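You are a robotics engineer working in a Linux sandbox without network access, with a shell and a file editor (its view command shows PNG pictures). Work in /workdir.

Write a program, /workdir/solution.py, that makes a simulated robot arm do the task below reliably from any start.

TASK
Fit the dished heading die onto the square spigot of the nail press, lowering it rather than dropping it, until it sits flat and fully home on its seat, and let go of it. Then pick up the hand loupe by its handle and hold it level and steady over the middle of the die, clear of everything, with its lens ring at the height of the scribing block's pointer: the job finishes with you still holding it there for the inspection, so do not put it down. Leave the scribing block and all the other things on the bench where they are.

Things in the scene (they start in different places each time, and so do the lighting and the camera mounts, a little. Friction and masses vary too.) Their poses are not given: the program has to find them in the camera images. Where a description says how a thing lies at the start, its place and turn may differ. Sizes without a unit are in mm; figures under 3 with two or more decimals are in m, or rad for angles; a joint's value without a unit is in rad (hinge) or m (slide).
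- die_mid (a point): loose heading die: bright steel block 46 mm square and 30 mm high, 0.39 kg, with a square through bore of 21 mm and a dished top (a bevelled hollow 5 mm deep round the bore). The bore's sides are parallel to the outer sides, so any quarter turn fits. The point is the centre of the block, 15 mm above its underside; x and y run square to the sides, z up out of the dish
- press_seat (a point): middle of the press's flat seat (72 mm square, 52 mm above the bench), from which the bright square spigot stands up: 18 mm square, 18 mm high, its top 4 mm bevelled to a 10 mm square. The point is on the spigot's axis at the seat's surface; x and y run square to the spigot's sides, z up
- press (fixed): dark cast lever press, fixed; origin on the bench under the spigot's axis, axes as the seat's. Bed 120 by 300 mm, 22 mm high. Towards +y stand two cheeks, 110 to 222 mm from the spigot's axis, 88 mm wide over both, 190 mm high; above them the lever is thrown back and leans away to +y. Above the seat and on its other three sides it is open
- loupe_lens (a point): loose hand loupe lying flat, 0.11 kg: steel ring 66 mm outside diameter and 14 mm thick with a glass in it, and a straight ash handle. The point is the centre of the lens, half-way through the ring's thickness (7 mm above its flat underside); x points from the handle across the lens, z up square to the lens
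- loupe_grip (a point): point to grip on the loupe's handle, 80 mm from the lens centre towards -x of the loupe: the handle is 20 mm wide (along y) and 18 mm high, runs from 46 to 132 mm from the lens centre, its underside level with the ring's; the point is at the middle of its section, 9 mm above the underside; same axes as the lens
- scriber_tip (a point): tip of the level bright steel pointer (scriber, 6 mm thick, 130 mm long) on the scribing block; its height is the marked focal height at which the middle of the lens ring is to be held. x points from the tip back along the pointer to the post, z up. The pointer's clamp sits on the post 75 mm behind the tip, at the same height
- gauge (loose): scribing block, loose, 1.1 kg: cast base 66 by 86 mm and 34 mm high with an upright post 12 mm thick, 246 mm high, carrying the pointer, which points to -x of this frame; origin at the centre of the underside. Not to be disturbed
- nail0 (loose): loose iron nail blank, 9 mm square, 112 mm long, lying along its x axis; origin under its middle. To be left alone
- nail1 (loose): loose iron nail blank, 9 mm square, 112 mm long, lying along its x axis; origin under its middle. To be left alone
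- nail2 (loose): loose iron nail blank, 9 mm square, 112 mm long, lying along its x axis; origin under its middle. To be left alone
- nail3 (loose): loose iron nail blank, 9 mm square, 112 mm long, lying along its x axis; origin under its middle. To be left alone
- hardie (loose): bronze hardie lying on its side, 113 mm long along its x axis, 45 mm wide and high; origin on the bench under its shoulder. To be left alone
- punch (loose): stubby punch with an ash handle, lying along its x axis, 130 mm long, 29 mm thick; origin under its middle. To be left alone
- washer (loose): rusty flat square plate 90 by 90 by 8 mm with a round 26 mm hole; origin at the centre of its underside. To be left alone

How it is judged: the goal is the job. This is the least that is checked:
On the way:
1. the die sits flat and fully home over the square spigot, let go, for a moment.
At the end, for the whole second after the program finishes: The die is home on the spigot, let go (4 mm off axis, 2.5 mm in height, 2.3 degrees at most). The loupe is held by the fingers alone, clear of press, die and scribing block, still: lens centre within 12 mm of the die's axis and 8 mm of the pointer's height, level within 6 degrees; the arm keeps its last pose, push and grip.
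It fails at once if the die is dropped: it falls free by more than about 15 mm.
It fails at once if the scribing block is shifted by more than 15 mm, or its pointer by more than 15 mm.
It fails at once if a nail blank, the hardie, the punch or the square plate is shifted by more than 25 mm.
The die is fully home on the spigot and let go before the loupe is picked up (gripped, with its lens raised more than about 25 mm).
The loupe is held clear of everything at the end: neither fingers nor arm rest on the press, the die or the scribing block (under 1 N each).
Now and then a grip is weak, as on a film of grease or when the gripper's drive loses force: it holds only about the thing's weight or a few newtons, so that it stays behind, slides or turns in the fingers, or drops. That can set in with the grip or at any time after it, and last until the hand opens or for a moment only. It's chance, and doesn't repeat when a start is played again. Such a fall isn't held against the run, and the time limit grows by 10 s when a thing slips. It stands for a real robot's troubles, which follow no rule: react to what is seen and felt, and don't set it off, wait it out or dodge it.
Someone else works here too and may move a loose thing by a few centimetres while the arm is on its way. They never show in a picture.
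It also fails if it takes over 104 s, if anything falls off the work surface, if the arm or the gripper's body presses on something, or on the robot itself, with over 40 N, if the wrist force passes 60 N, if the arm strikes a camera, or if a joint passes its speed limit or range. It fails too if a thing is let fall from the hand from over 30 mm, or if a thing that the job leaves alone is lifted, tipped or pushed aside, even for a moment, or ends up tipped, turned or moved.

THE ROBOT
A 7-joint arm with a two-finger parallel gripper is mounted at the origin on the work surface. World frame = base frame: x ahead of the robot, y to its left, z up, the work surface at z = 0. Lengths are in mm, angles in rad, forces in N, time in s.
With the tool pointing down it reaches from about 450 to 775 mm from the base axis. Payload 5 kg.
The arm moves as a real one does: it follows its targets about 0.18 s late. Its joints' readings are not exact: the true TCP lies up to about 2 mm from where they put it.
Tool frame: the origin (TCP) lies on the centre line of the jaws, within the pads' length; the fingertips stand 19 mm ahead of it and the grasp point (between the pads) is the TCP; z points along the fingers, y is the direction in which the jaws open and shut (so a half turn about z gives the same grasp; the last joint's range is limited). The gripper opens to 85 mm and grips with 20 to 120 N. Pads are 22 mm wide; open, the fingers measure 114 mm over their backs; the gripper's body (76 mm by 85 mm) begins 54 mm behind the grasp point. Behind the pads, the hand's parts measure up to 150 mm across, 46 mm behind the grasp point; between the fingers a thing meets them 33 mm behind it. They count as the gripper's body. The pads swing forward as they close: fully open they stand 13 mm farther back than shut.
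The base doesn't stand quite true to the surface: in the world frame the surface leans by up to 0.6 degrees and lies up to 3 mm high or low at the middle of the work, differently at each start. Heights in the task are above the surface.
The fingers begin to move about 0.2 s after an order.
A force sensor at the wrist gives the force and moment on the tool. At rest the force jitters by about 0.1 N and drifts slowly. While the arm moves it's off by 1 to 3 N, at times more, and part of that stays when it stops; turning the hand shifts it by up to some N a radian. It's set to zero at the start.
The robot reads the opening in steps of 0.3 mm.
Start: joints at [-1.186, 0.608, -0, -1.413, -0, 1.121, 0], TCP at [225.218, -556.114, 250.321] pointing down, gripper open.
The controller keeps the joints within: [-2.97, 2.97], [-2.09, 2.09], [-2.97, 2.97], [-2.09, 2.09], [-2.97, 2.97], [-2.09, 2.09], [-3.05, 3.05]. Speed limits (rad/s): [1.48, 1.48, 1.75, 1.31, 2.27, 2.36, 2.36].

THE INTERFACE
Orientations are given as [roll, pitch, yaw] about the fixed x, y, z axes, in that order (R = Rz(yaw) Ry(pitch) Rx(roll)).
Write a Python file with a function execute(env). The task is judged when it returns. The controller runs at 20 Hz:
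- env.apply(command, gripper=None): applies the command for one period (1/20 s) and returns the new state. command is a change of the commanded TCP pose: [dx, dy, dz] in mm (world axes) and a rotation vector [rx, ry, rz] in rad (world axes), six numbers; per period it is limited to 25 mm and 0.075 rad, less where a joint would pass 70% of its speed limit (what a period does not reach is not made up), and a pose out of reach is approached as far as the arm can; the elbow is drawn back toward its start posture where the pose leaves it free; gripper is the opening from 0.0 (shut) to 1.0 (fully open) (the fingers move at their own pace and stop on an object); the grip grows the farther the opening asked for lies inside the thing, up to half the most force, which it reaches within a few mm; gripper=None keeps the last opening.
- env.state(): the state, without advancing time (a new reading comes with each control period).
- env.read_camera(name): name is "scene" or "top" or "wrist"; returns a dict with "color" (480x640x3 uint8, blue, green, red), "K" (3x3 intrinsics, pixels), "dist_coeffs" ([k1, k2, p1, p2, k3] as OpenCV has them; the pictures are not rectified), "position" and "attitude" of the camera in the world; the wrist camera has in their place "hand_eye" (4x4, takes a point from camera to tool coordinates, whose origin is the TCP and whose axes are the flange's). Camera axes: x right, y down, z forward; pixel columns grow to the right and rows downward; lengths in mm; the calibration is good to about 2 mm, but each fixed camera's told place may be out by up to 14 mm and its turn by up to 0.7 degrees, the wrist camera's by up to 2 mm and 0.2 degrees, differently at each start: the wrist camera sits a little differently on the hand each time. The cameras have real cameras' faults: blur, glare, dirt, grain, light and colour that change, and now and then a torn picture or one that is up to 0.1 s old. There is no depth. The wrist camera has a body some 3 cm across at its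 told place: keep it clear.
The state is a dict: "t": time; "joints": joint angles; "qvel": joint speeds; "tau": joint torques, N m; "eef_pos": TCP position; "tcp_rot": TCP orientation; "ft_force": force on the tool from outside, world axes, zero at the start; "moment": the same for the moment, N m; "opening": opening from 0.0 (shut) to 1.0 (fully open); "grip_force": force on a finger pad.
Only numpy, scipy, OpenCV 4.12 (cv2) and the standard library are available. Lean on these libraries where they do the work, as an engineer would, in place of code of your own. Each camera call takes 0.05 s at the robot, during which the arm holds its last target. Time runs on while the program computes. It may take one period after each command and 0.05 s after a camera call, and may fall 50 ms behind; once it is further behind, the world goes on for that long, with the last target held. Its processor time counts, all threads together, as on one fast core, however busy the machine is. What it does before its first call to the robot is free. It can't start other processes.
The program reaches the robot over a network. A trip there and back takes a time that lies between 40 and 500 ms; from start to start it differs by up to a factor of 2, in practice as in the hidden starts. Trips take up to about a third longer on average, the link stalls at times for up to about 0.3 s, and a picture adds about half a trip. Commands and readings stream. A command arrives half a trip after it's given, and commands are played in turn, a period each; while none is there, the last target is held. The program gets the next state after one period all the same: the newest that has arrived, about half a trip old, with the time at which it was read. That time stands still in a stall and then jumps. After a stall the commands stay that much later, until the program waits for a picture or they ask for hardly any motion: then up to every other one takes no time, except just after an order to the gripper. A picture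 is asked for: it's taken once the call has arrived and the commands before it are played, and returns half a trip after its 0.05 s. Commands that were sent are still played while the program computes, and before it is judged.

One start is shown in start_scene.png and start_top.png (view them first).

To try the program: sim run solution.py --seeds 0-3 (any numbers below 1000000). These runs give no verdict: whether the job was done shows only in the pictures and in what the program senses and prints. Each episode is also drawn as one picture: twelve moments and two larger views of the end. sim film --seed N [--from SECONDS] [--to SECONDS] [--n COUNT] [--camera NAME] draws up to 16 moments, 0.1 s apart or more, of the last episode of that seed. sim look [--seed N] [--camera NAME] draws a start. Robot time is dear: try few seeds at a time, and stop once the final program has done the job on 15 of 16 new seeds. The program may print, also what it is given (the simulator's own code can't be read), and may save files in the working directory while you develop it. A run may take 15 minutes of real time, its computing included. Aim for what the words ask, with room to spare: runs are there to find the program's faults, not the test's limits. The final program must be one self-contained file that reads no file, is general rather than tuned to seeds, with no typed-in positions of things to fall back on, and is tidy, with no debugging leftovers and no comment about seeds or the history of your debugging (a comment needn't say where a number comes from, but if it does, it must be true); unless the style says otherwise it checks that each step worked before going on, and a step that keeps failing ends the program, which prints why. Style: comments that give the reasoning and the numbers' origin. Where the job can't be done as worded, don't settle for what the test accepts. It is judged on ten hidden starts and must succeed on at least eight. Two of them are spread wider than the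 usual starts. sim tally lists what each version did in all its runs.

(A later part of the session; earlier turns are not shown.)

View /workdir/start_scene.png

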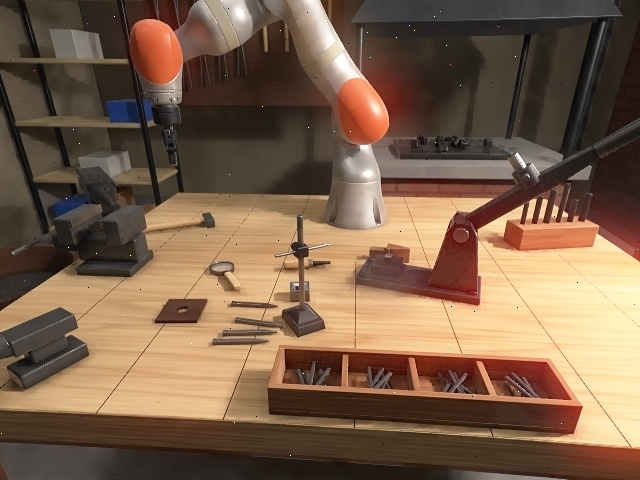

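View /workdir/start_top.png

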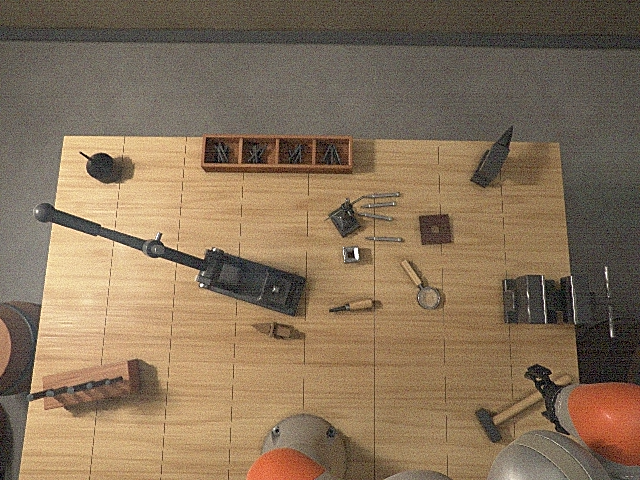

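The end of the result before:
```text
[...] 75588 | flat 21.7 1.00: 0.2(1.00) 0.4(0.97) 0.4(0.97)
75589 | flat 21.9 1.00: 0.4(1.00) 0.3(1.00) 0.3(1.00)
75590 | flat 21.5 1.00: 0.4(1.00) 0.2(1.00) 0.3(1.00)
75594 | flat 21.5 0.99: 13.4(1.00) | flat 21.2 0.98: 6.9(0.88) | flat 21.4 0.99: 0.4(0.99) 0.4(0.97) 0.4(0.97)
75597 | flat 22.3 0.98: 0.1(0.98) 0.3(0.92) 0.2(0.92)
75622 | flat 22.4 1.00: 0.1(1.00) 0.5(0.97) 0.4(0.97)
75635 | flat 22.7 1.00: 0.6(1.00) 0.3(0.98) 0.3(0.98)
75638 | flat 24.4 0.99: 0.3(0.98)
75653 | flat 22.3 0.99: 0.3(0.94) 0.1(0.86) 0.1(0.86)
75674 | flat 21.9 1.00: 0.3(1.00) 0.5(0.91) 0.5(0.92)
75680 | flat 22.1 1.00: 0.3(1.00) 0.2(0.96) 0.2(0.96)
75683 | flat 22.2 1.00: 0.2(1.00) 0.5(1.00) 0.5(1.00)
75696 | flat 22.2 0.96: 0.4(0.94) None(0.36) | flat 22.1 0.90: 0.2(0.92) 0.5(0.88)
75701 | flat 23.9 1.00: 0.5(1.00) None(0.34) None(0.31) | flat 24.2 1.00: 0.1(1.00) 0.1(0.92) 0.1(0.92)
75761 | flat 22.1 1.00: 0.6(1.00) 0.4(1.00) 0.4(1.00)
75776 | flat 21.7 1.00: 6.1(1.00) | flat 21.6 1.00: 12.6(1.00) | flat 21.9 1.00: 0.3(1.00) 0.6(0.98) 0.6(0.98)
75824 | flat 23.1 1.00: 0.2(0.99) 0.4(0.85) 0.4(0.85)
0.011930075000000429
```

```bash
cd /workdir; python3 -m pyflakes solution.py; awk 'length>120{print FNR}' solution.py; sim run solution.py --seeds 200-207 > final.log; cat final.log
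```

```text
seed 200: ran (51.07 s, 0.96 s of it while the program computed)
  peaks (forces smoothed over 0.04 s; joint_speed as a share of its limit): {'wrist_N': 15.42, 'joint_speed': 0.53}
  printed:
     10.1 s  all found; the pointer is 159.3 mm above the bench
     36.3 s  the die is home and let go
     49.7 s  the loupe is held level and steady over the die
seed 201: ran (54.6 s, 1.0 s of it while the program computed)
  peaks (forces smoothed over 0.04 s; joint_speed as a share of its limit): {'wrist_N': 17.16, 'joint_speed': 0.49}
  printed:
     11.1 s  all found; the pointer is 157.3 mm above the bench
     39.4 s  the die is home and let go
     53.2 s  the loupe is held level and steady over the die
seed 202: ran (57.15 s, 1.4 s of it while the program computed)
  peaks (forces smoothed over 0.04 s; joint_speed as a share of its limit): {'wrist_N': 23.87, 'joint_speed': 0.51}
  printed:
     16.1 s  all found; the pointer is 159.5 mm above the bench
     43.0 s  the die is home and let go
     55.7 s  the loupe is held level and steady over the die
seed 203: ran (53.08 s, 0.97 s of it while the program computed)
  peaks (forces smoothed over 0.04 s; joint_speed as a share of its limit): {'wrist_N': 16.21, 'joint_speed': 0.46}; upsets: ['die was moved 23 mm at 15.8 s']
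  printed:
     10.3 s  all found; the pointer is 173.4 mm above the bench
     37.5 s  the die is home and let go
     51.7 s  the loupe is held level and steady over the die
seed 204: ran (48.38 s, 1.02 s of it while the program computed)
  peaks (forces smoothed over 0.04 s; joint_speed as a share of its limit): {'wrist_N': 18.91, 'joint_speed': 0.52}
  printed:
     10.3 s  all found; the pointer is 175.8 mm above the bench
     33.7 s  the die is home and let go
     47.0 s  the loupe is held level and steady over the die
seed 205: ran (72.06 s, 1.01 s of it while the program computed)
  peaks (forces smoothed over 0.04 s; joint_speed as a share of its limit): {'wrist_N': 19.03, 'joint_speed': 0.45}; upsets: ['die was moved 21 mm at 17.0 s']
  printed:
     11.0 s  all found; the pointer is 170.8 mm above the bench
     42.2 s  the die is home and let go
     52.6 s  the loupe did not come up firmly
     70.6 s  the loupe is held level and steady over the die
seed 206: ran (52.23 s, 1.04 s of it while the program computed)
  peaks (forces smoothed over 0.04 s; joint_speed as a share of its limit): {'wrist_N': 19.68, 'joint_speed': 0.53}; upsets: ['die was moved 22 mm at 16.9 s']
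  printed:
     10.7 s  all found; the pointer is 187.2 mm above the bench
     38.8 s  the die is home and let go
     50.8 s  the loupe is held level and steady over the die
seed 207: ran (50.52 s, 1.02 s of it while the program computed)
  peaks (forces smoothed over 0.04 s; joint_speed as a share of its limit): {'wrist_N': 14.84, 'joint_speed': 0.45}; upsets: ['die was moved 16 mm at 11.6 s']
  printed:
     10.2 s  all found; the pointer is 152.4 mm above the bench
     34.2 s  the die is home and let go
     49.1 s  the loupe is held level and steady over the die
seed 200 drawn, picture: /workdir/pics/film_64_200.png
seed 201 drawn, picture: /workdir/pics/film_64_201.png
seed 202 drawn, picture: /workdir/pics/film_64_202.png
seed 203 drawn, picture: /workdir/pics/film_64_203.png
seed 204 drawn, picture: /workdir/pics/film_64_204.png
seed 205 drawn, picture: /workdir/pics/film_64_205.png
seed 206 drawn, picture: /workdir/pics/film_64_206.png
seed 207 drawn, picture: /workdir/pics/film_64_207.png
8 run
```

```bash
cd /workdir; sim run solution.py --seeds 208-215 > final2.log; grep -v drawn final2.log; python3 - <<'E'
import cv2,glob,numpy as np
for name,seeds in (('e1',range(200,208)),('e2',range(208,216))):
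    ims=[cv2.resize(cv2.imread(glob.glob(f'pics/film_*_{s}.png')[0])[675:],None,fx=.8,fy=.8,interpolation=cv2.INTER_AREA) for s in seeds]
    cv2.imwrite(name+'.png',np.vstack([np.hstack(ims[i:i+2]) for i in range(0,8,2)]))
E
```

View /workdir/e1.png

View /workdir/e2.png

```text
seed 208: ran (50.28 s, 1.01 s of it while the program computed)
  peaks (forces smoothed over 0.04 s; joint_speed as a share of its limit): {'wrist_N': 20.2, 'joint_speed': 0.46}
  printed:
     10.8 s  all found; the pointer is 185.2 mm above the bench
     34.0 s  the die is home and let go
     48.9 s  the loupe is held level and steady over the die
seed 209: ran (60.98 s, 1.06 s of it while the program computed)
  peaks (forces smoothed over 0.04 s; joint_speed as a share of its limit): {'wrist_N': 14.28, 'joint_speed': 0.47}
  printed:
     10.8 s  all found; the pointer is 184.8 mm above the bench
     42.8 s  the die is home and let go
     59.5 s  the loupe is held level and steady over the die
seed 210: ran (54.83 s, 1.02 s of it while the program computed)
  peaks (forces smoothed over 0.04 s; joint_speed as a share of its limit): {'wrist_N': 22.75, 'joint_speed': 0.42}; upsets: ['die was moved 23 mm at 12.8 s']
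  printed:
     10.8 s  all found; the pointer is 182.3 mm above the bench
     39.2 s  the die is home and let go
     53.4 s  the loupe is held level and steady over the die
seed 211: ran (64.42 s, 1.12 s of it while the program computed)
  peaks (forces smoothed over 0.04 s; joint_speed as a share of its limit): {'wrist_N': 40.44, 'joint_speed': 0.52}; upsets: ['die was moved 22 mm at 14.8 s']
  printed:
     11.0 s  all found; the pointer is 183.1 mm above the bench
     39.1 s  the die is home and let go
     48.4 s  the loupe did not come up firmly
     63.0 s  the loupe is held level and steady over the die
seed 212: ran (47.73 s, 0.96 s of it while the program computed)
  peaks (forces smoothed over 0.04 s; joint_speed as a share of its limit): {'wrist_N': 19.2, 'joint_speed': 0.58}
  printed:
      9.8 s  all found; the pointer is 173.1 mm above the bench
     34.2 s  the die is home and let go
     46.4 s  the loupe is held level and steady over the die
seed 213: ran (71.38 s, 1.23 s of it while the program computed)
  peaks (forces smoothed over 0.04 s; joint_speed as a share of its limit): {'wrist_N': 13.21, 'joint_speed': 0.42}
  printed:
     10.6 s  all found; the pointer is 166.5 mm above the bench
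     23.3 s  the die did not come up firmly
     32.4 s  the die did not come up firmly
     55.0 s  the die is home and let go
     70.0 s  the loupe is held level and steady over the die
seed 214: ran (52.65 s, 1.06 s of it while the program computed)
  peaks (forces smoothed over 0.04 s; joint_speed as a share of its limit): {'wrist_N': 18.72, 'joint_speed': 0.53}; upsets: ['die was moved 24 mm at 12.9 s']
  printed:
     11.1 s  all found; the pointer is 159.1 mm above the bench
     37.6 s  the die is home and let go
     51.2 s  the loupe is held level and steady over the die
seed 215: ran (52.14 s, 1.06 s of it while the program computed)
  peaks (forces smoothed over 0.04 s; joint_speed as a share of its limit): {'wrist_N': 14.38, 'joint_speed': 0.51}; upsets: ['die was moved 25 mm at 11.7 s']
  printed:
     10.0 s  all found; the pointer is 191.8 mm above the bench
     38.0 s  the die is home and let go
     50.7 s  the loupe is held level and steady over the die
8 run
```

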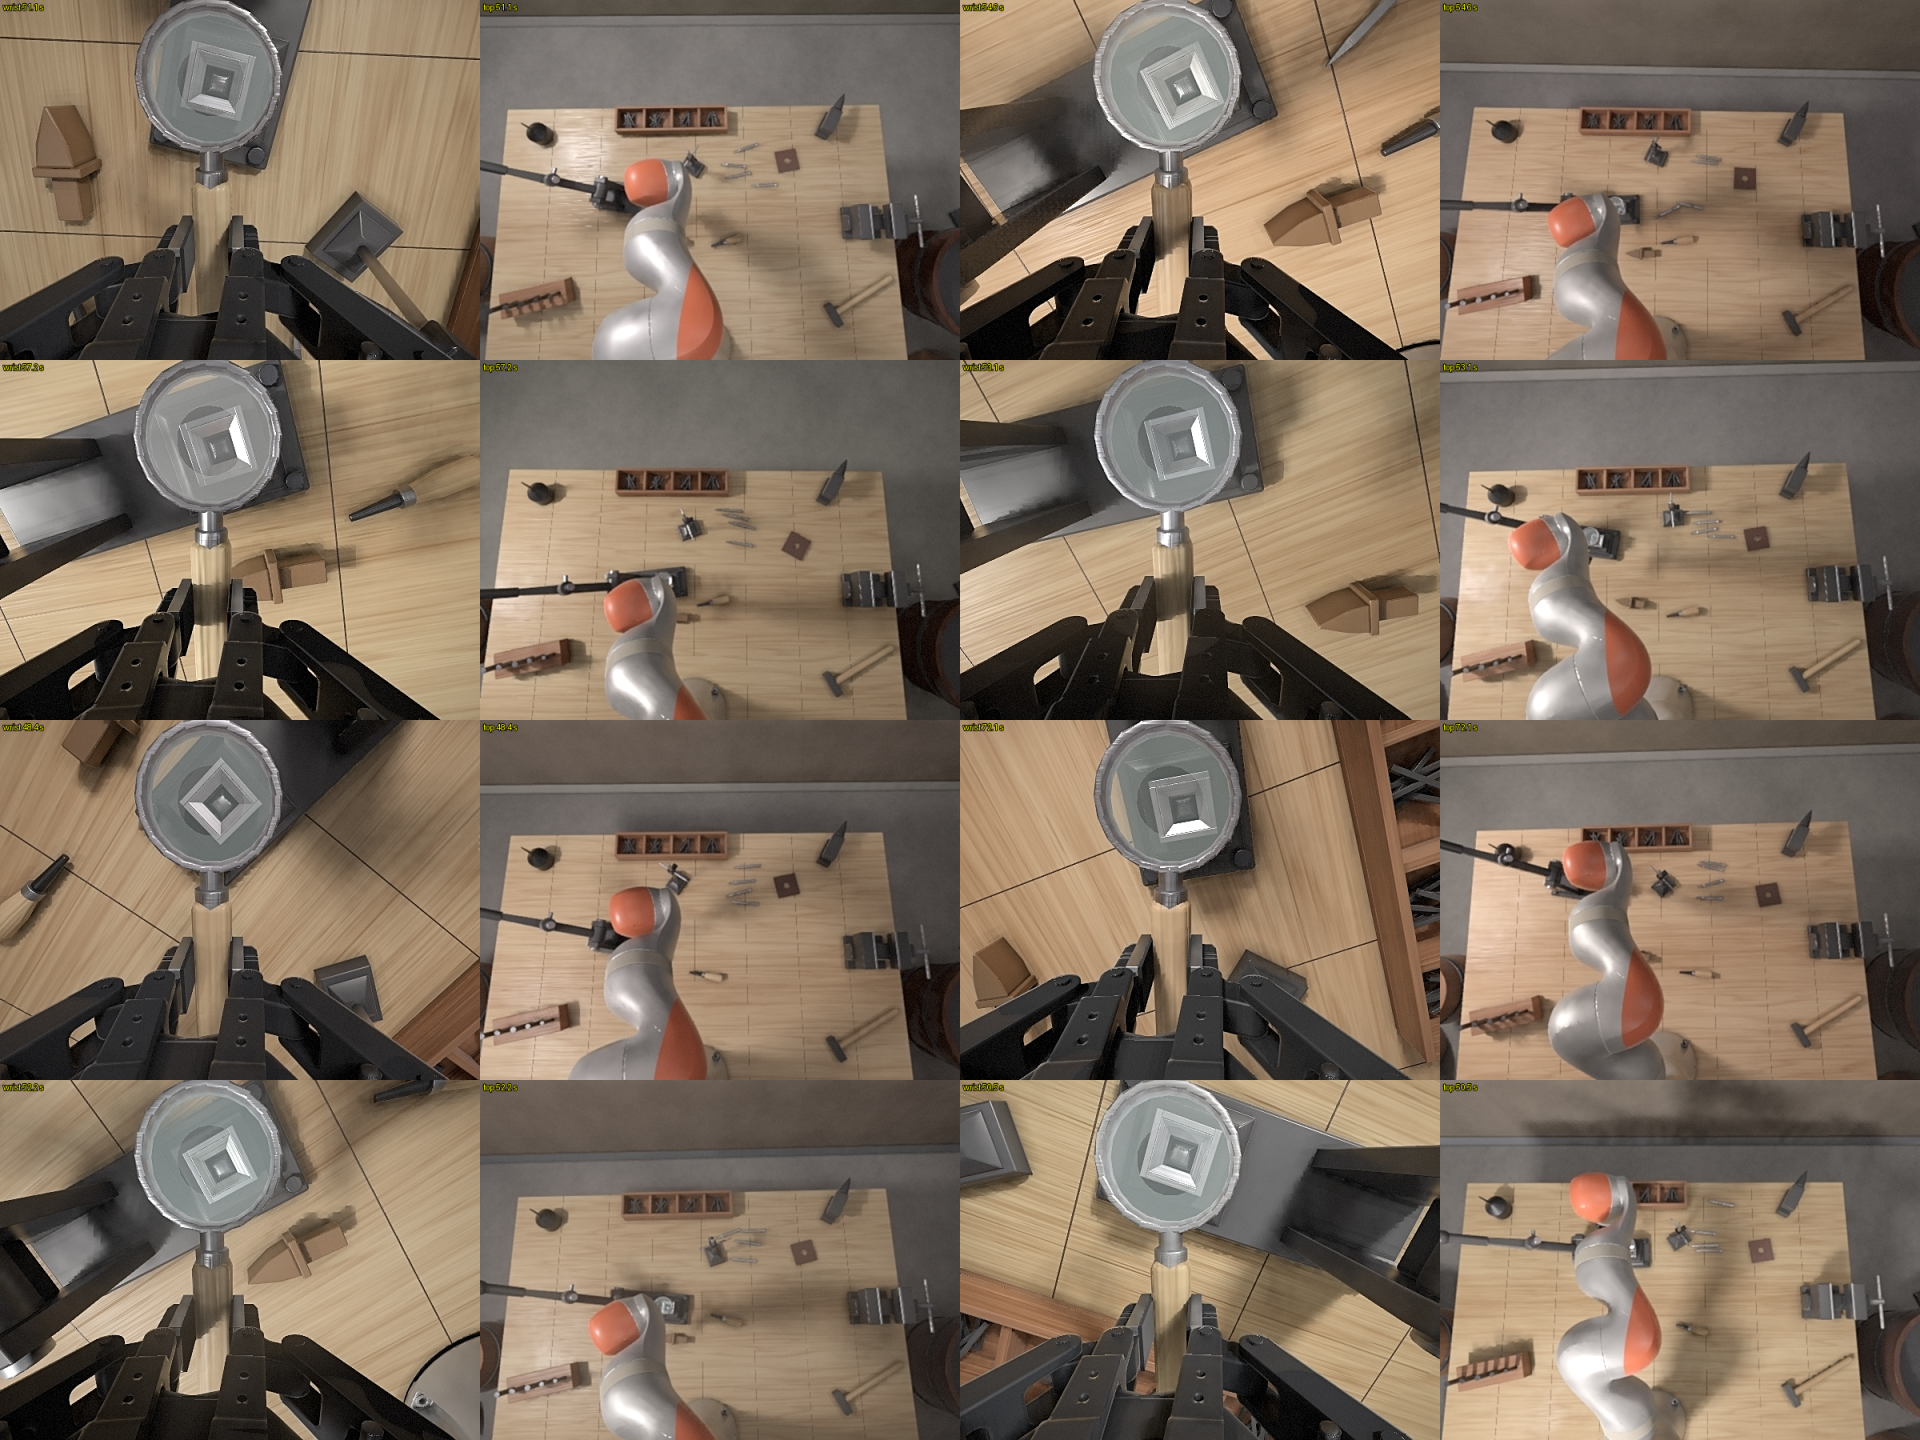

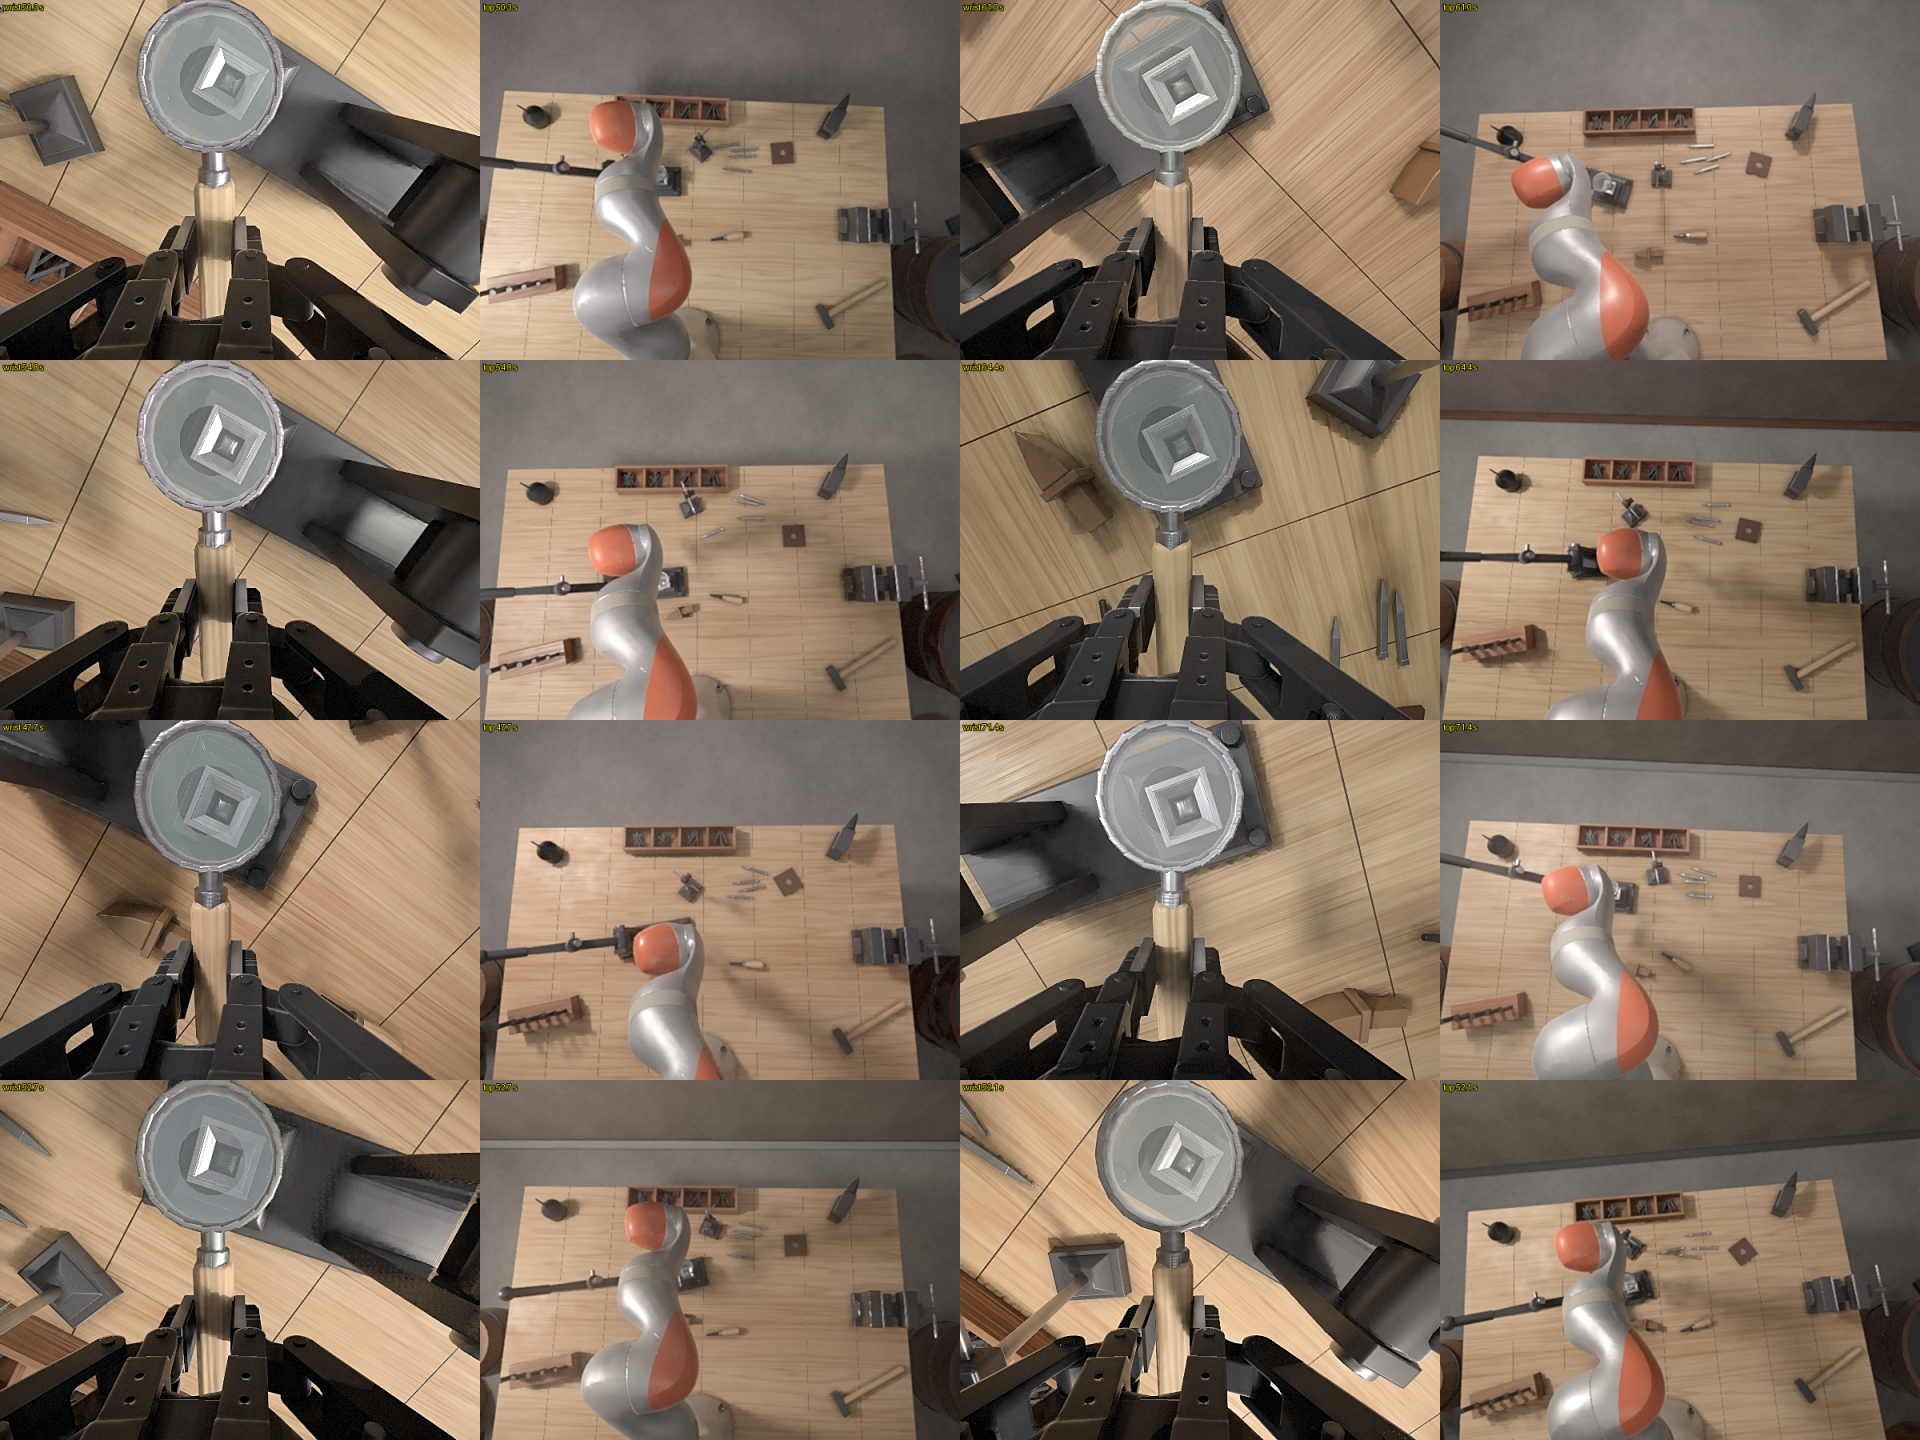

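```bash
cd /workdir; cat > dev/ba.py <<'E'
import subprocess,re,cv2,numpy as np
log=open('final.log').read()+open('final2.log').read();out=[]
for s,t in re.findall(r'seed (\d+): ran \(([\d.]+)',log):
    p=subprocess.run(f'sim film --seed {s} --from 0 --to {float(t)-.1} --n 2 --camera top',shell=True,capture_output=True,text=True).stdout.split()[-1]
    im=cv2.imread(p)
    if not out: print(im.shape)
    h=im.shape[0];w=h*4//3;a,b=(cv2.cvtColor(im[:,i*w:(i+1)*w],cv2.COLOR_BGR2GRAY) for i in (0,1))
    c=np.dstack([b,b,a])[int(.27*h):int(.78*h),int(.33*w):int(.78*w)]
    out.append(cv2.resize(c,(480,400),interpolation=cv2.INTER_CUBIC))
cv2.imwrite('z.png',np.vstack([np.hstack(out[i:i+4]) for i in range(0,16,4)]))
E
python3 dev/ba.py; sim tally solution.py | tail -12
```

View /workdir/z.png

```text
(450, 1200, 3)
version 13, dev/faults.py: 1 runs, on seeds 6; peak wrist force 19 N, highest fall 44 mm, largest shift of a thing to be left alone 11 mm
version 14, dev/try.py: 6 runs, on seeds 11-16; peak wrist force 21 N, highest fall 0 mm, largest shift of a thing to be left alone 0 mm
version 15, dev/try.py: 6 runs, on seeds 17-22; peak wrist force 22 N, highest fall 0 mm, largest shift of a thing to be left alone 0 mm
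version 16, dev/touchtest.py: 4 runs, on seeds 12,17-18,20; peak wrist force 39 N, highest fall 4 mm, largest shift of a thing to be left alone 0 mm
version 17, dev/touchtest.py: 4 runs, on seeds 1,14,17,20; peak wrist force 20 N, highest fall 0 mm, largest shift of a thing to be left alone 0 mm
version 18, dev/try.py: 1 runs, on seeds 9; peak wrist force 15 N, highest fall 0 mm, largest shift of a thing to be left alone 0 mm
version 19, dev/faults.py: 1 runs, on seeds 4; peak wrist force 65 N, highest fall 0 mm, largest shift of a thing to be left alone 0 mm
version 20, dev/faults.py: 1 runs, on seeds 4; peak wrist force 21 N, highest fall 6 mm, largest shift of a thing to be left alone 0 mm
version 21, dev/faults.py: 1 runs, on seeds 8; peak wrist force 22 N, highest fall 90 mm, largest shift of a thing to be left alone 0 mm
version 22, solution.py: 8 runs, on seeds 100-107; peak wrist force 18 N, highest fall 0 mm, largest shift of a thing to be left alone 0 mm
version 23, dev/faults.py: 1 runs, on seeds 100; peak wrist force 12 N, highest fall 0 mm, largest shift of a thing to be left alone 0 mm
version 24, solution.py as it stands: 16 runs, on seeds 200-215; peak wrist force 40 N, highest fall 0 mm, largest shift of a thing to be left alone 0 mm
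```

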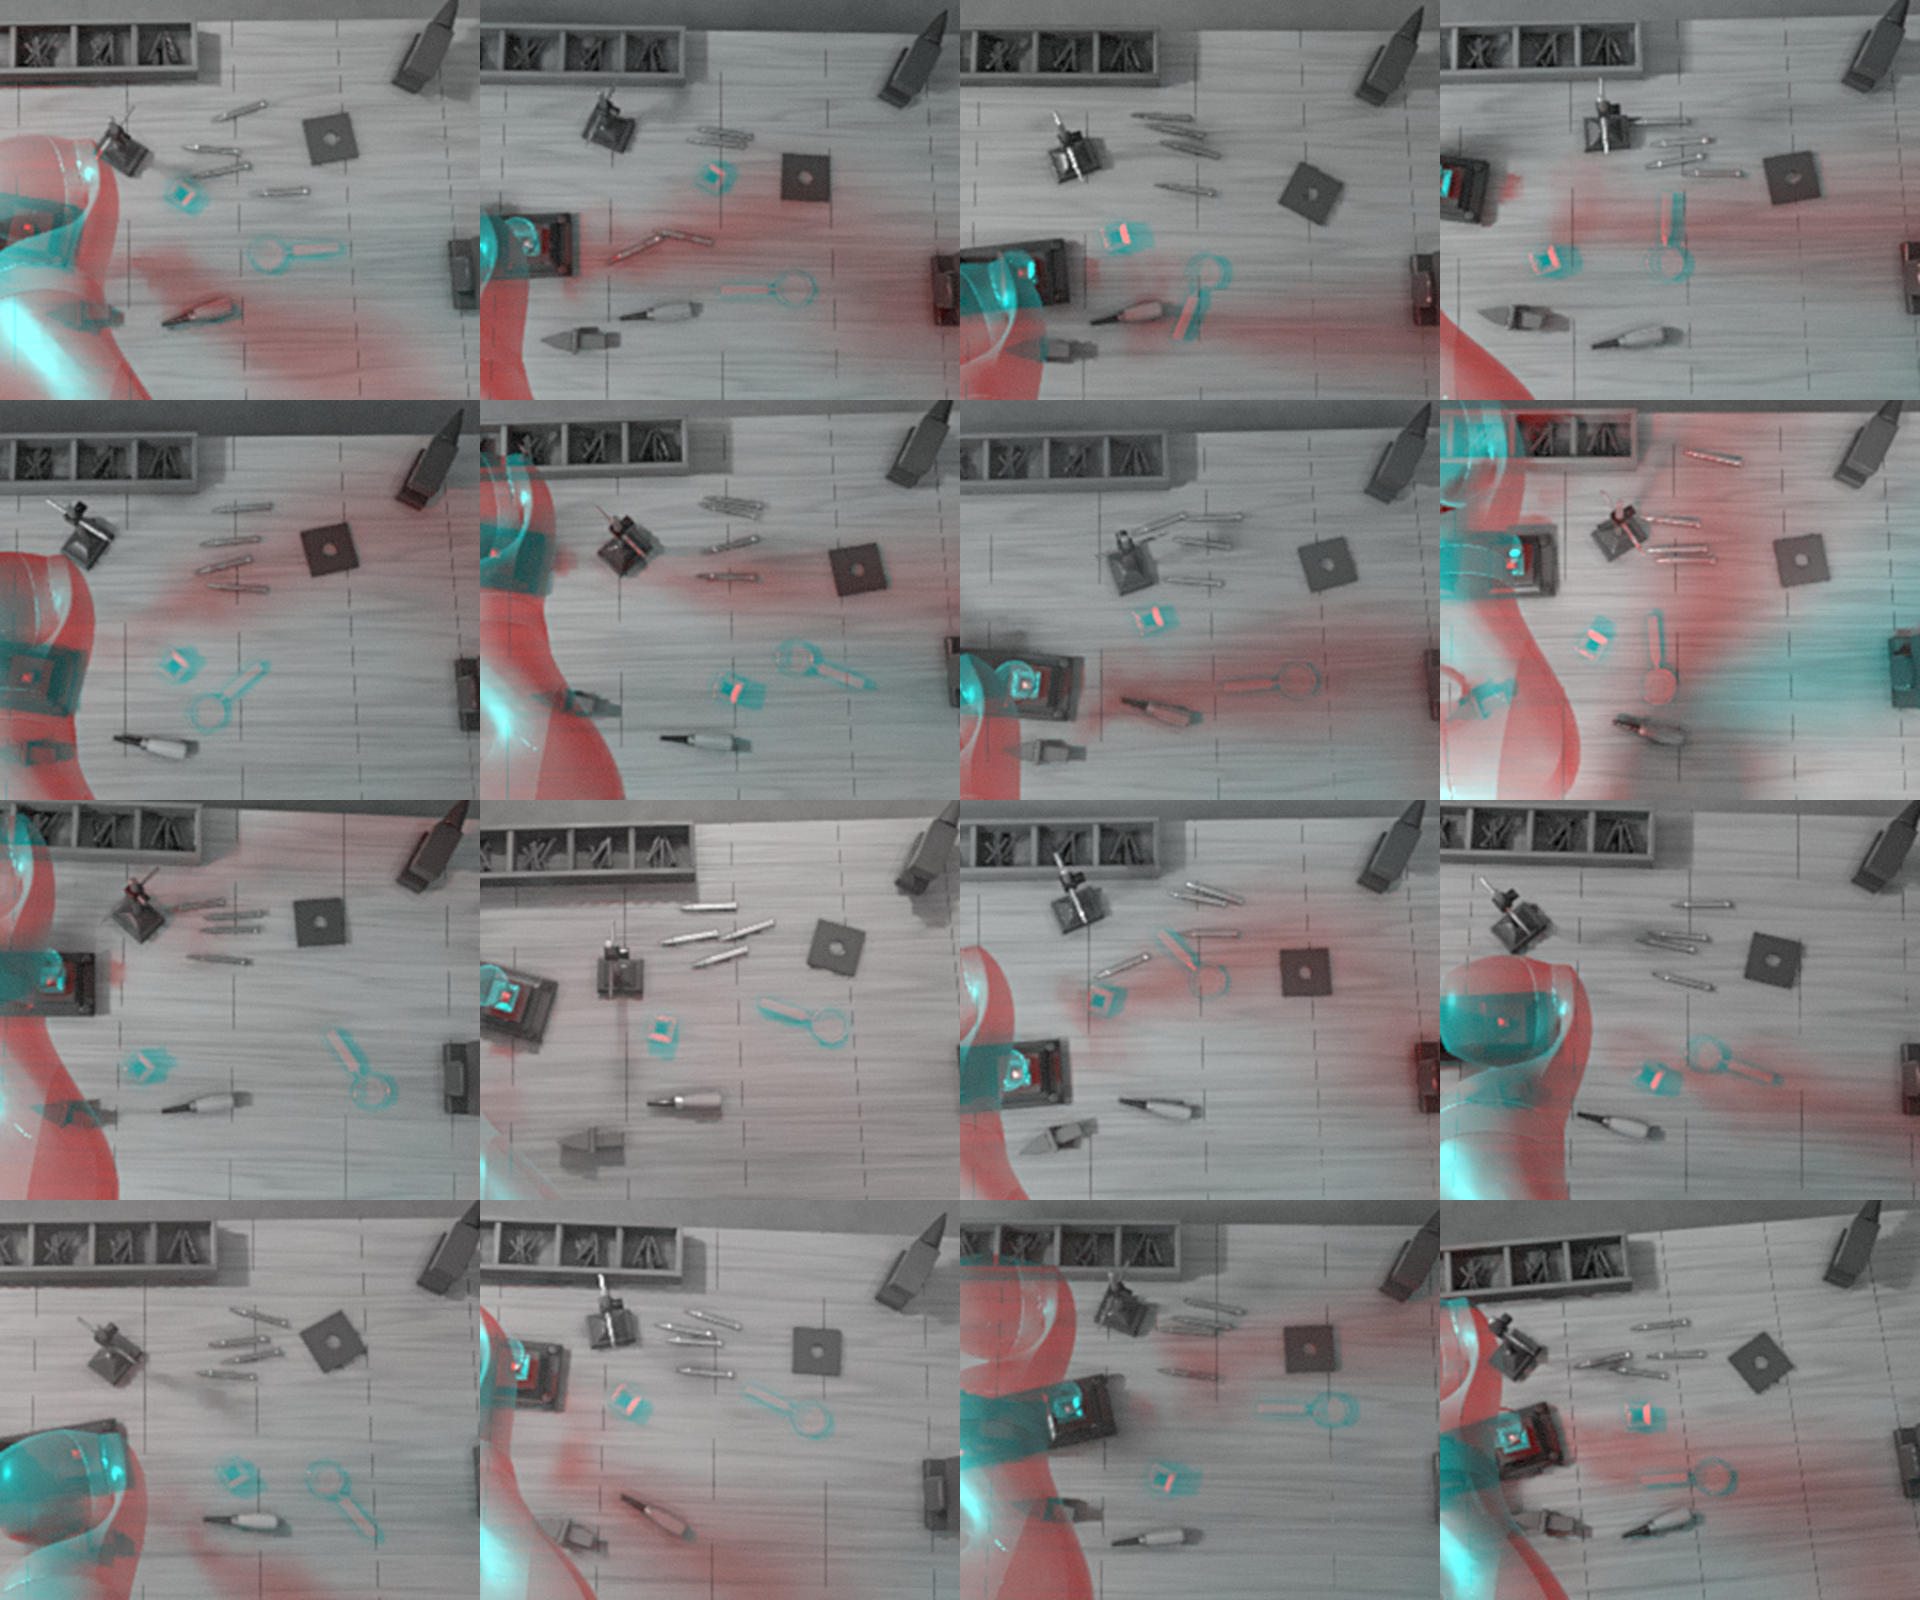

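```bash
cd /workdir; sim tally | head -14; grep -c 'was moved' final.log final2.log
```

```text
versions 1-12: 22 runs
version 13, dev/faults.py: 1 runs, on seeds 6; peak wrist force 19 N, highest fall 44 mm, largest shift of a thing to be left alone 11 mm
version 14, dev/try.py: 6 runs, on seeds 11-16; peak wrist force 21 N, highest fall 0 mm, largest shift of a thing to be left alone 0 mm
version 15, dev/try.py: 6 runs, on seeds 17-22; peak wrist force 22 N, highest fall 0 mm, largest shift of a thing to be left alone 0 mm
version 16, dev/touchtest.py: 4 runs, on seeds 12,17-18,20; peak wrist force 39 N, highest fall 4 mm, largest shift of a thing to be left alone 0 mm
version 17, dev/touchtest.py: 4 runs, on seeds 1,14,17,20; peak wrist force 20 N, highest fall 0 mm, largest shift of a thing to be left alone 0 mm
version 18, dev/try.py: 1 runs, on seeds 9; peak wrist force 15 N, highest fall 0 mm, largest shift of a thing to be left alone 0 mm
version 19, dev/faults.py: 1 runs, on seeds 4; peak wrist force 65 N, highest fall 0 mm, largest shift of a thing to be left alone 0 mm
version 20, dev/faults.py: 1 runs, on seeds 4; peak wrist force 21 N, highest fall 6 mm, largest shift of a thing to be left alone 0 mm
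version 21, dev/faults.py: 1 runs, on seeds 8; peak wrist force 22 N, highest fall 90 mm, largest shift of a thing to be left alone 0 mm
version 22, solution.py: 8 runs, on seeds 100-107; peak wrist force 18 N, highest fall 0 mm, largest shift of a thing to be left alone 0 mm
version 23, dev/faults.py: 1 runs, on seeds 100; peak wrist force 12 N, highest fall 0 mm, largest shift of a thing to be left alone 0 mm
version 24, solution.py as it stands: 16 runs, on seeds 200-215; peak wrist force 40 N, highest fall 0 mm, largest shift of a thing to be left alone 0 mm
final.log:4
final2.log:4
```

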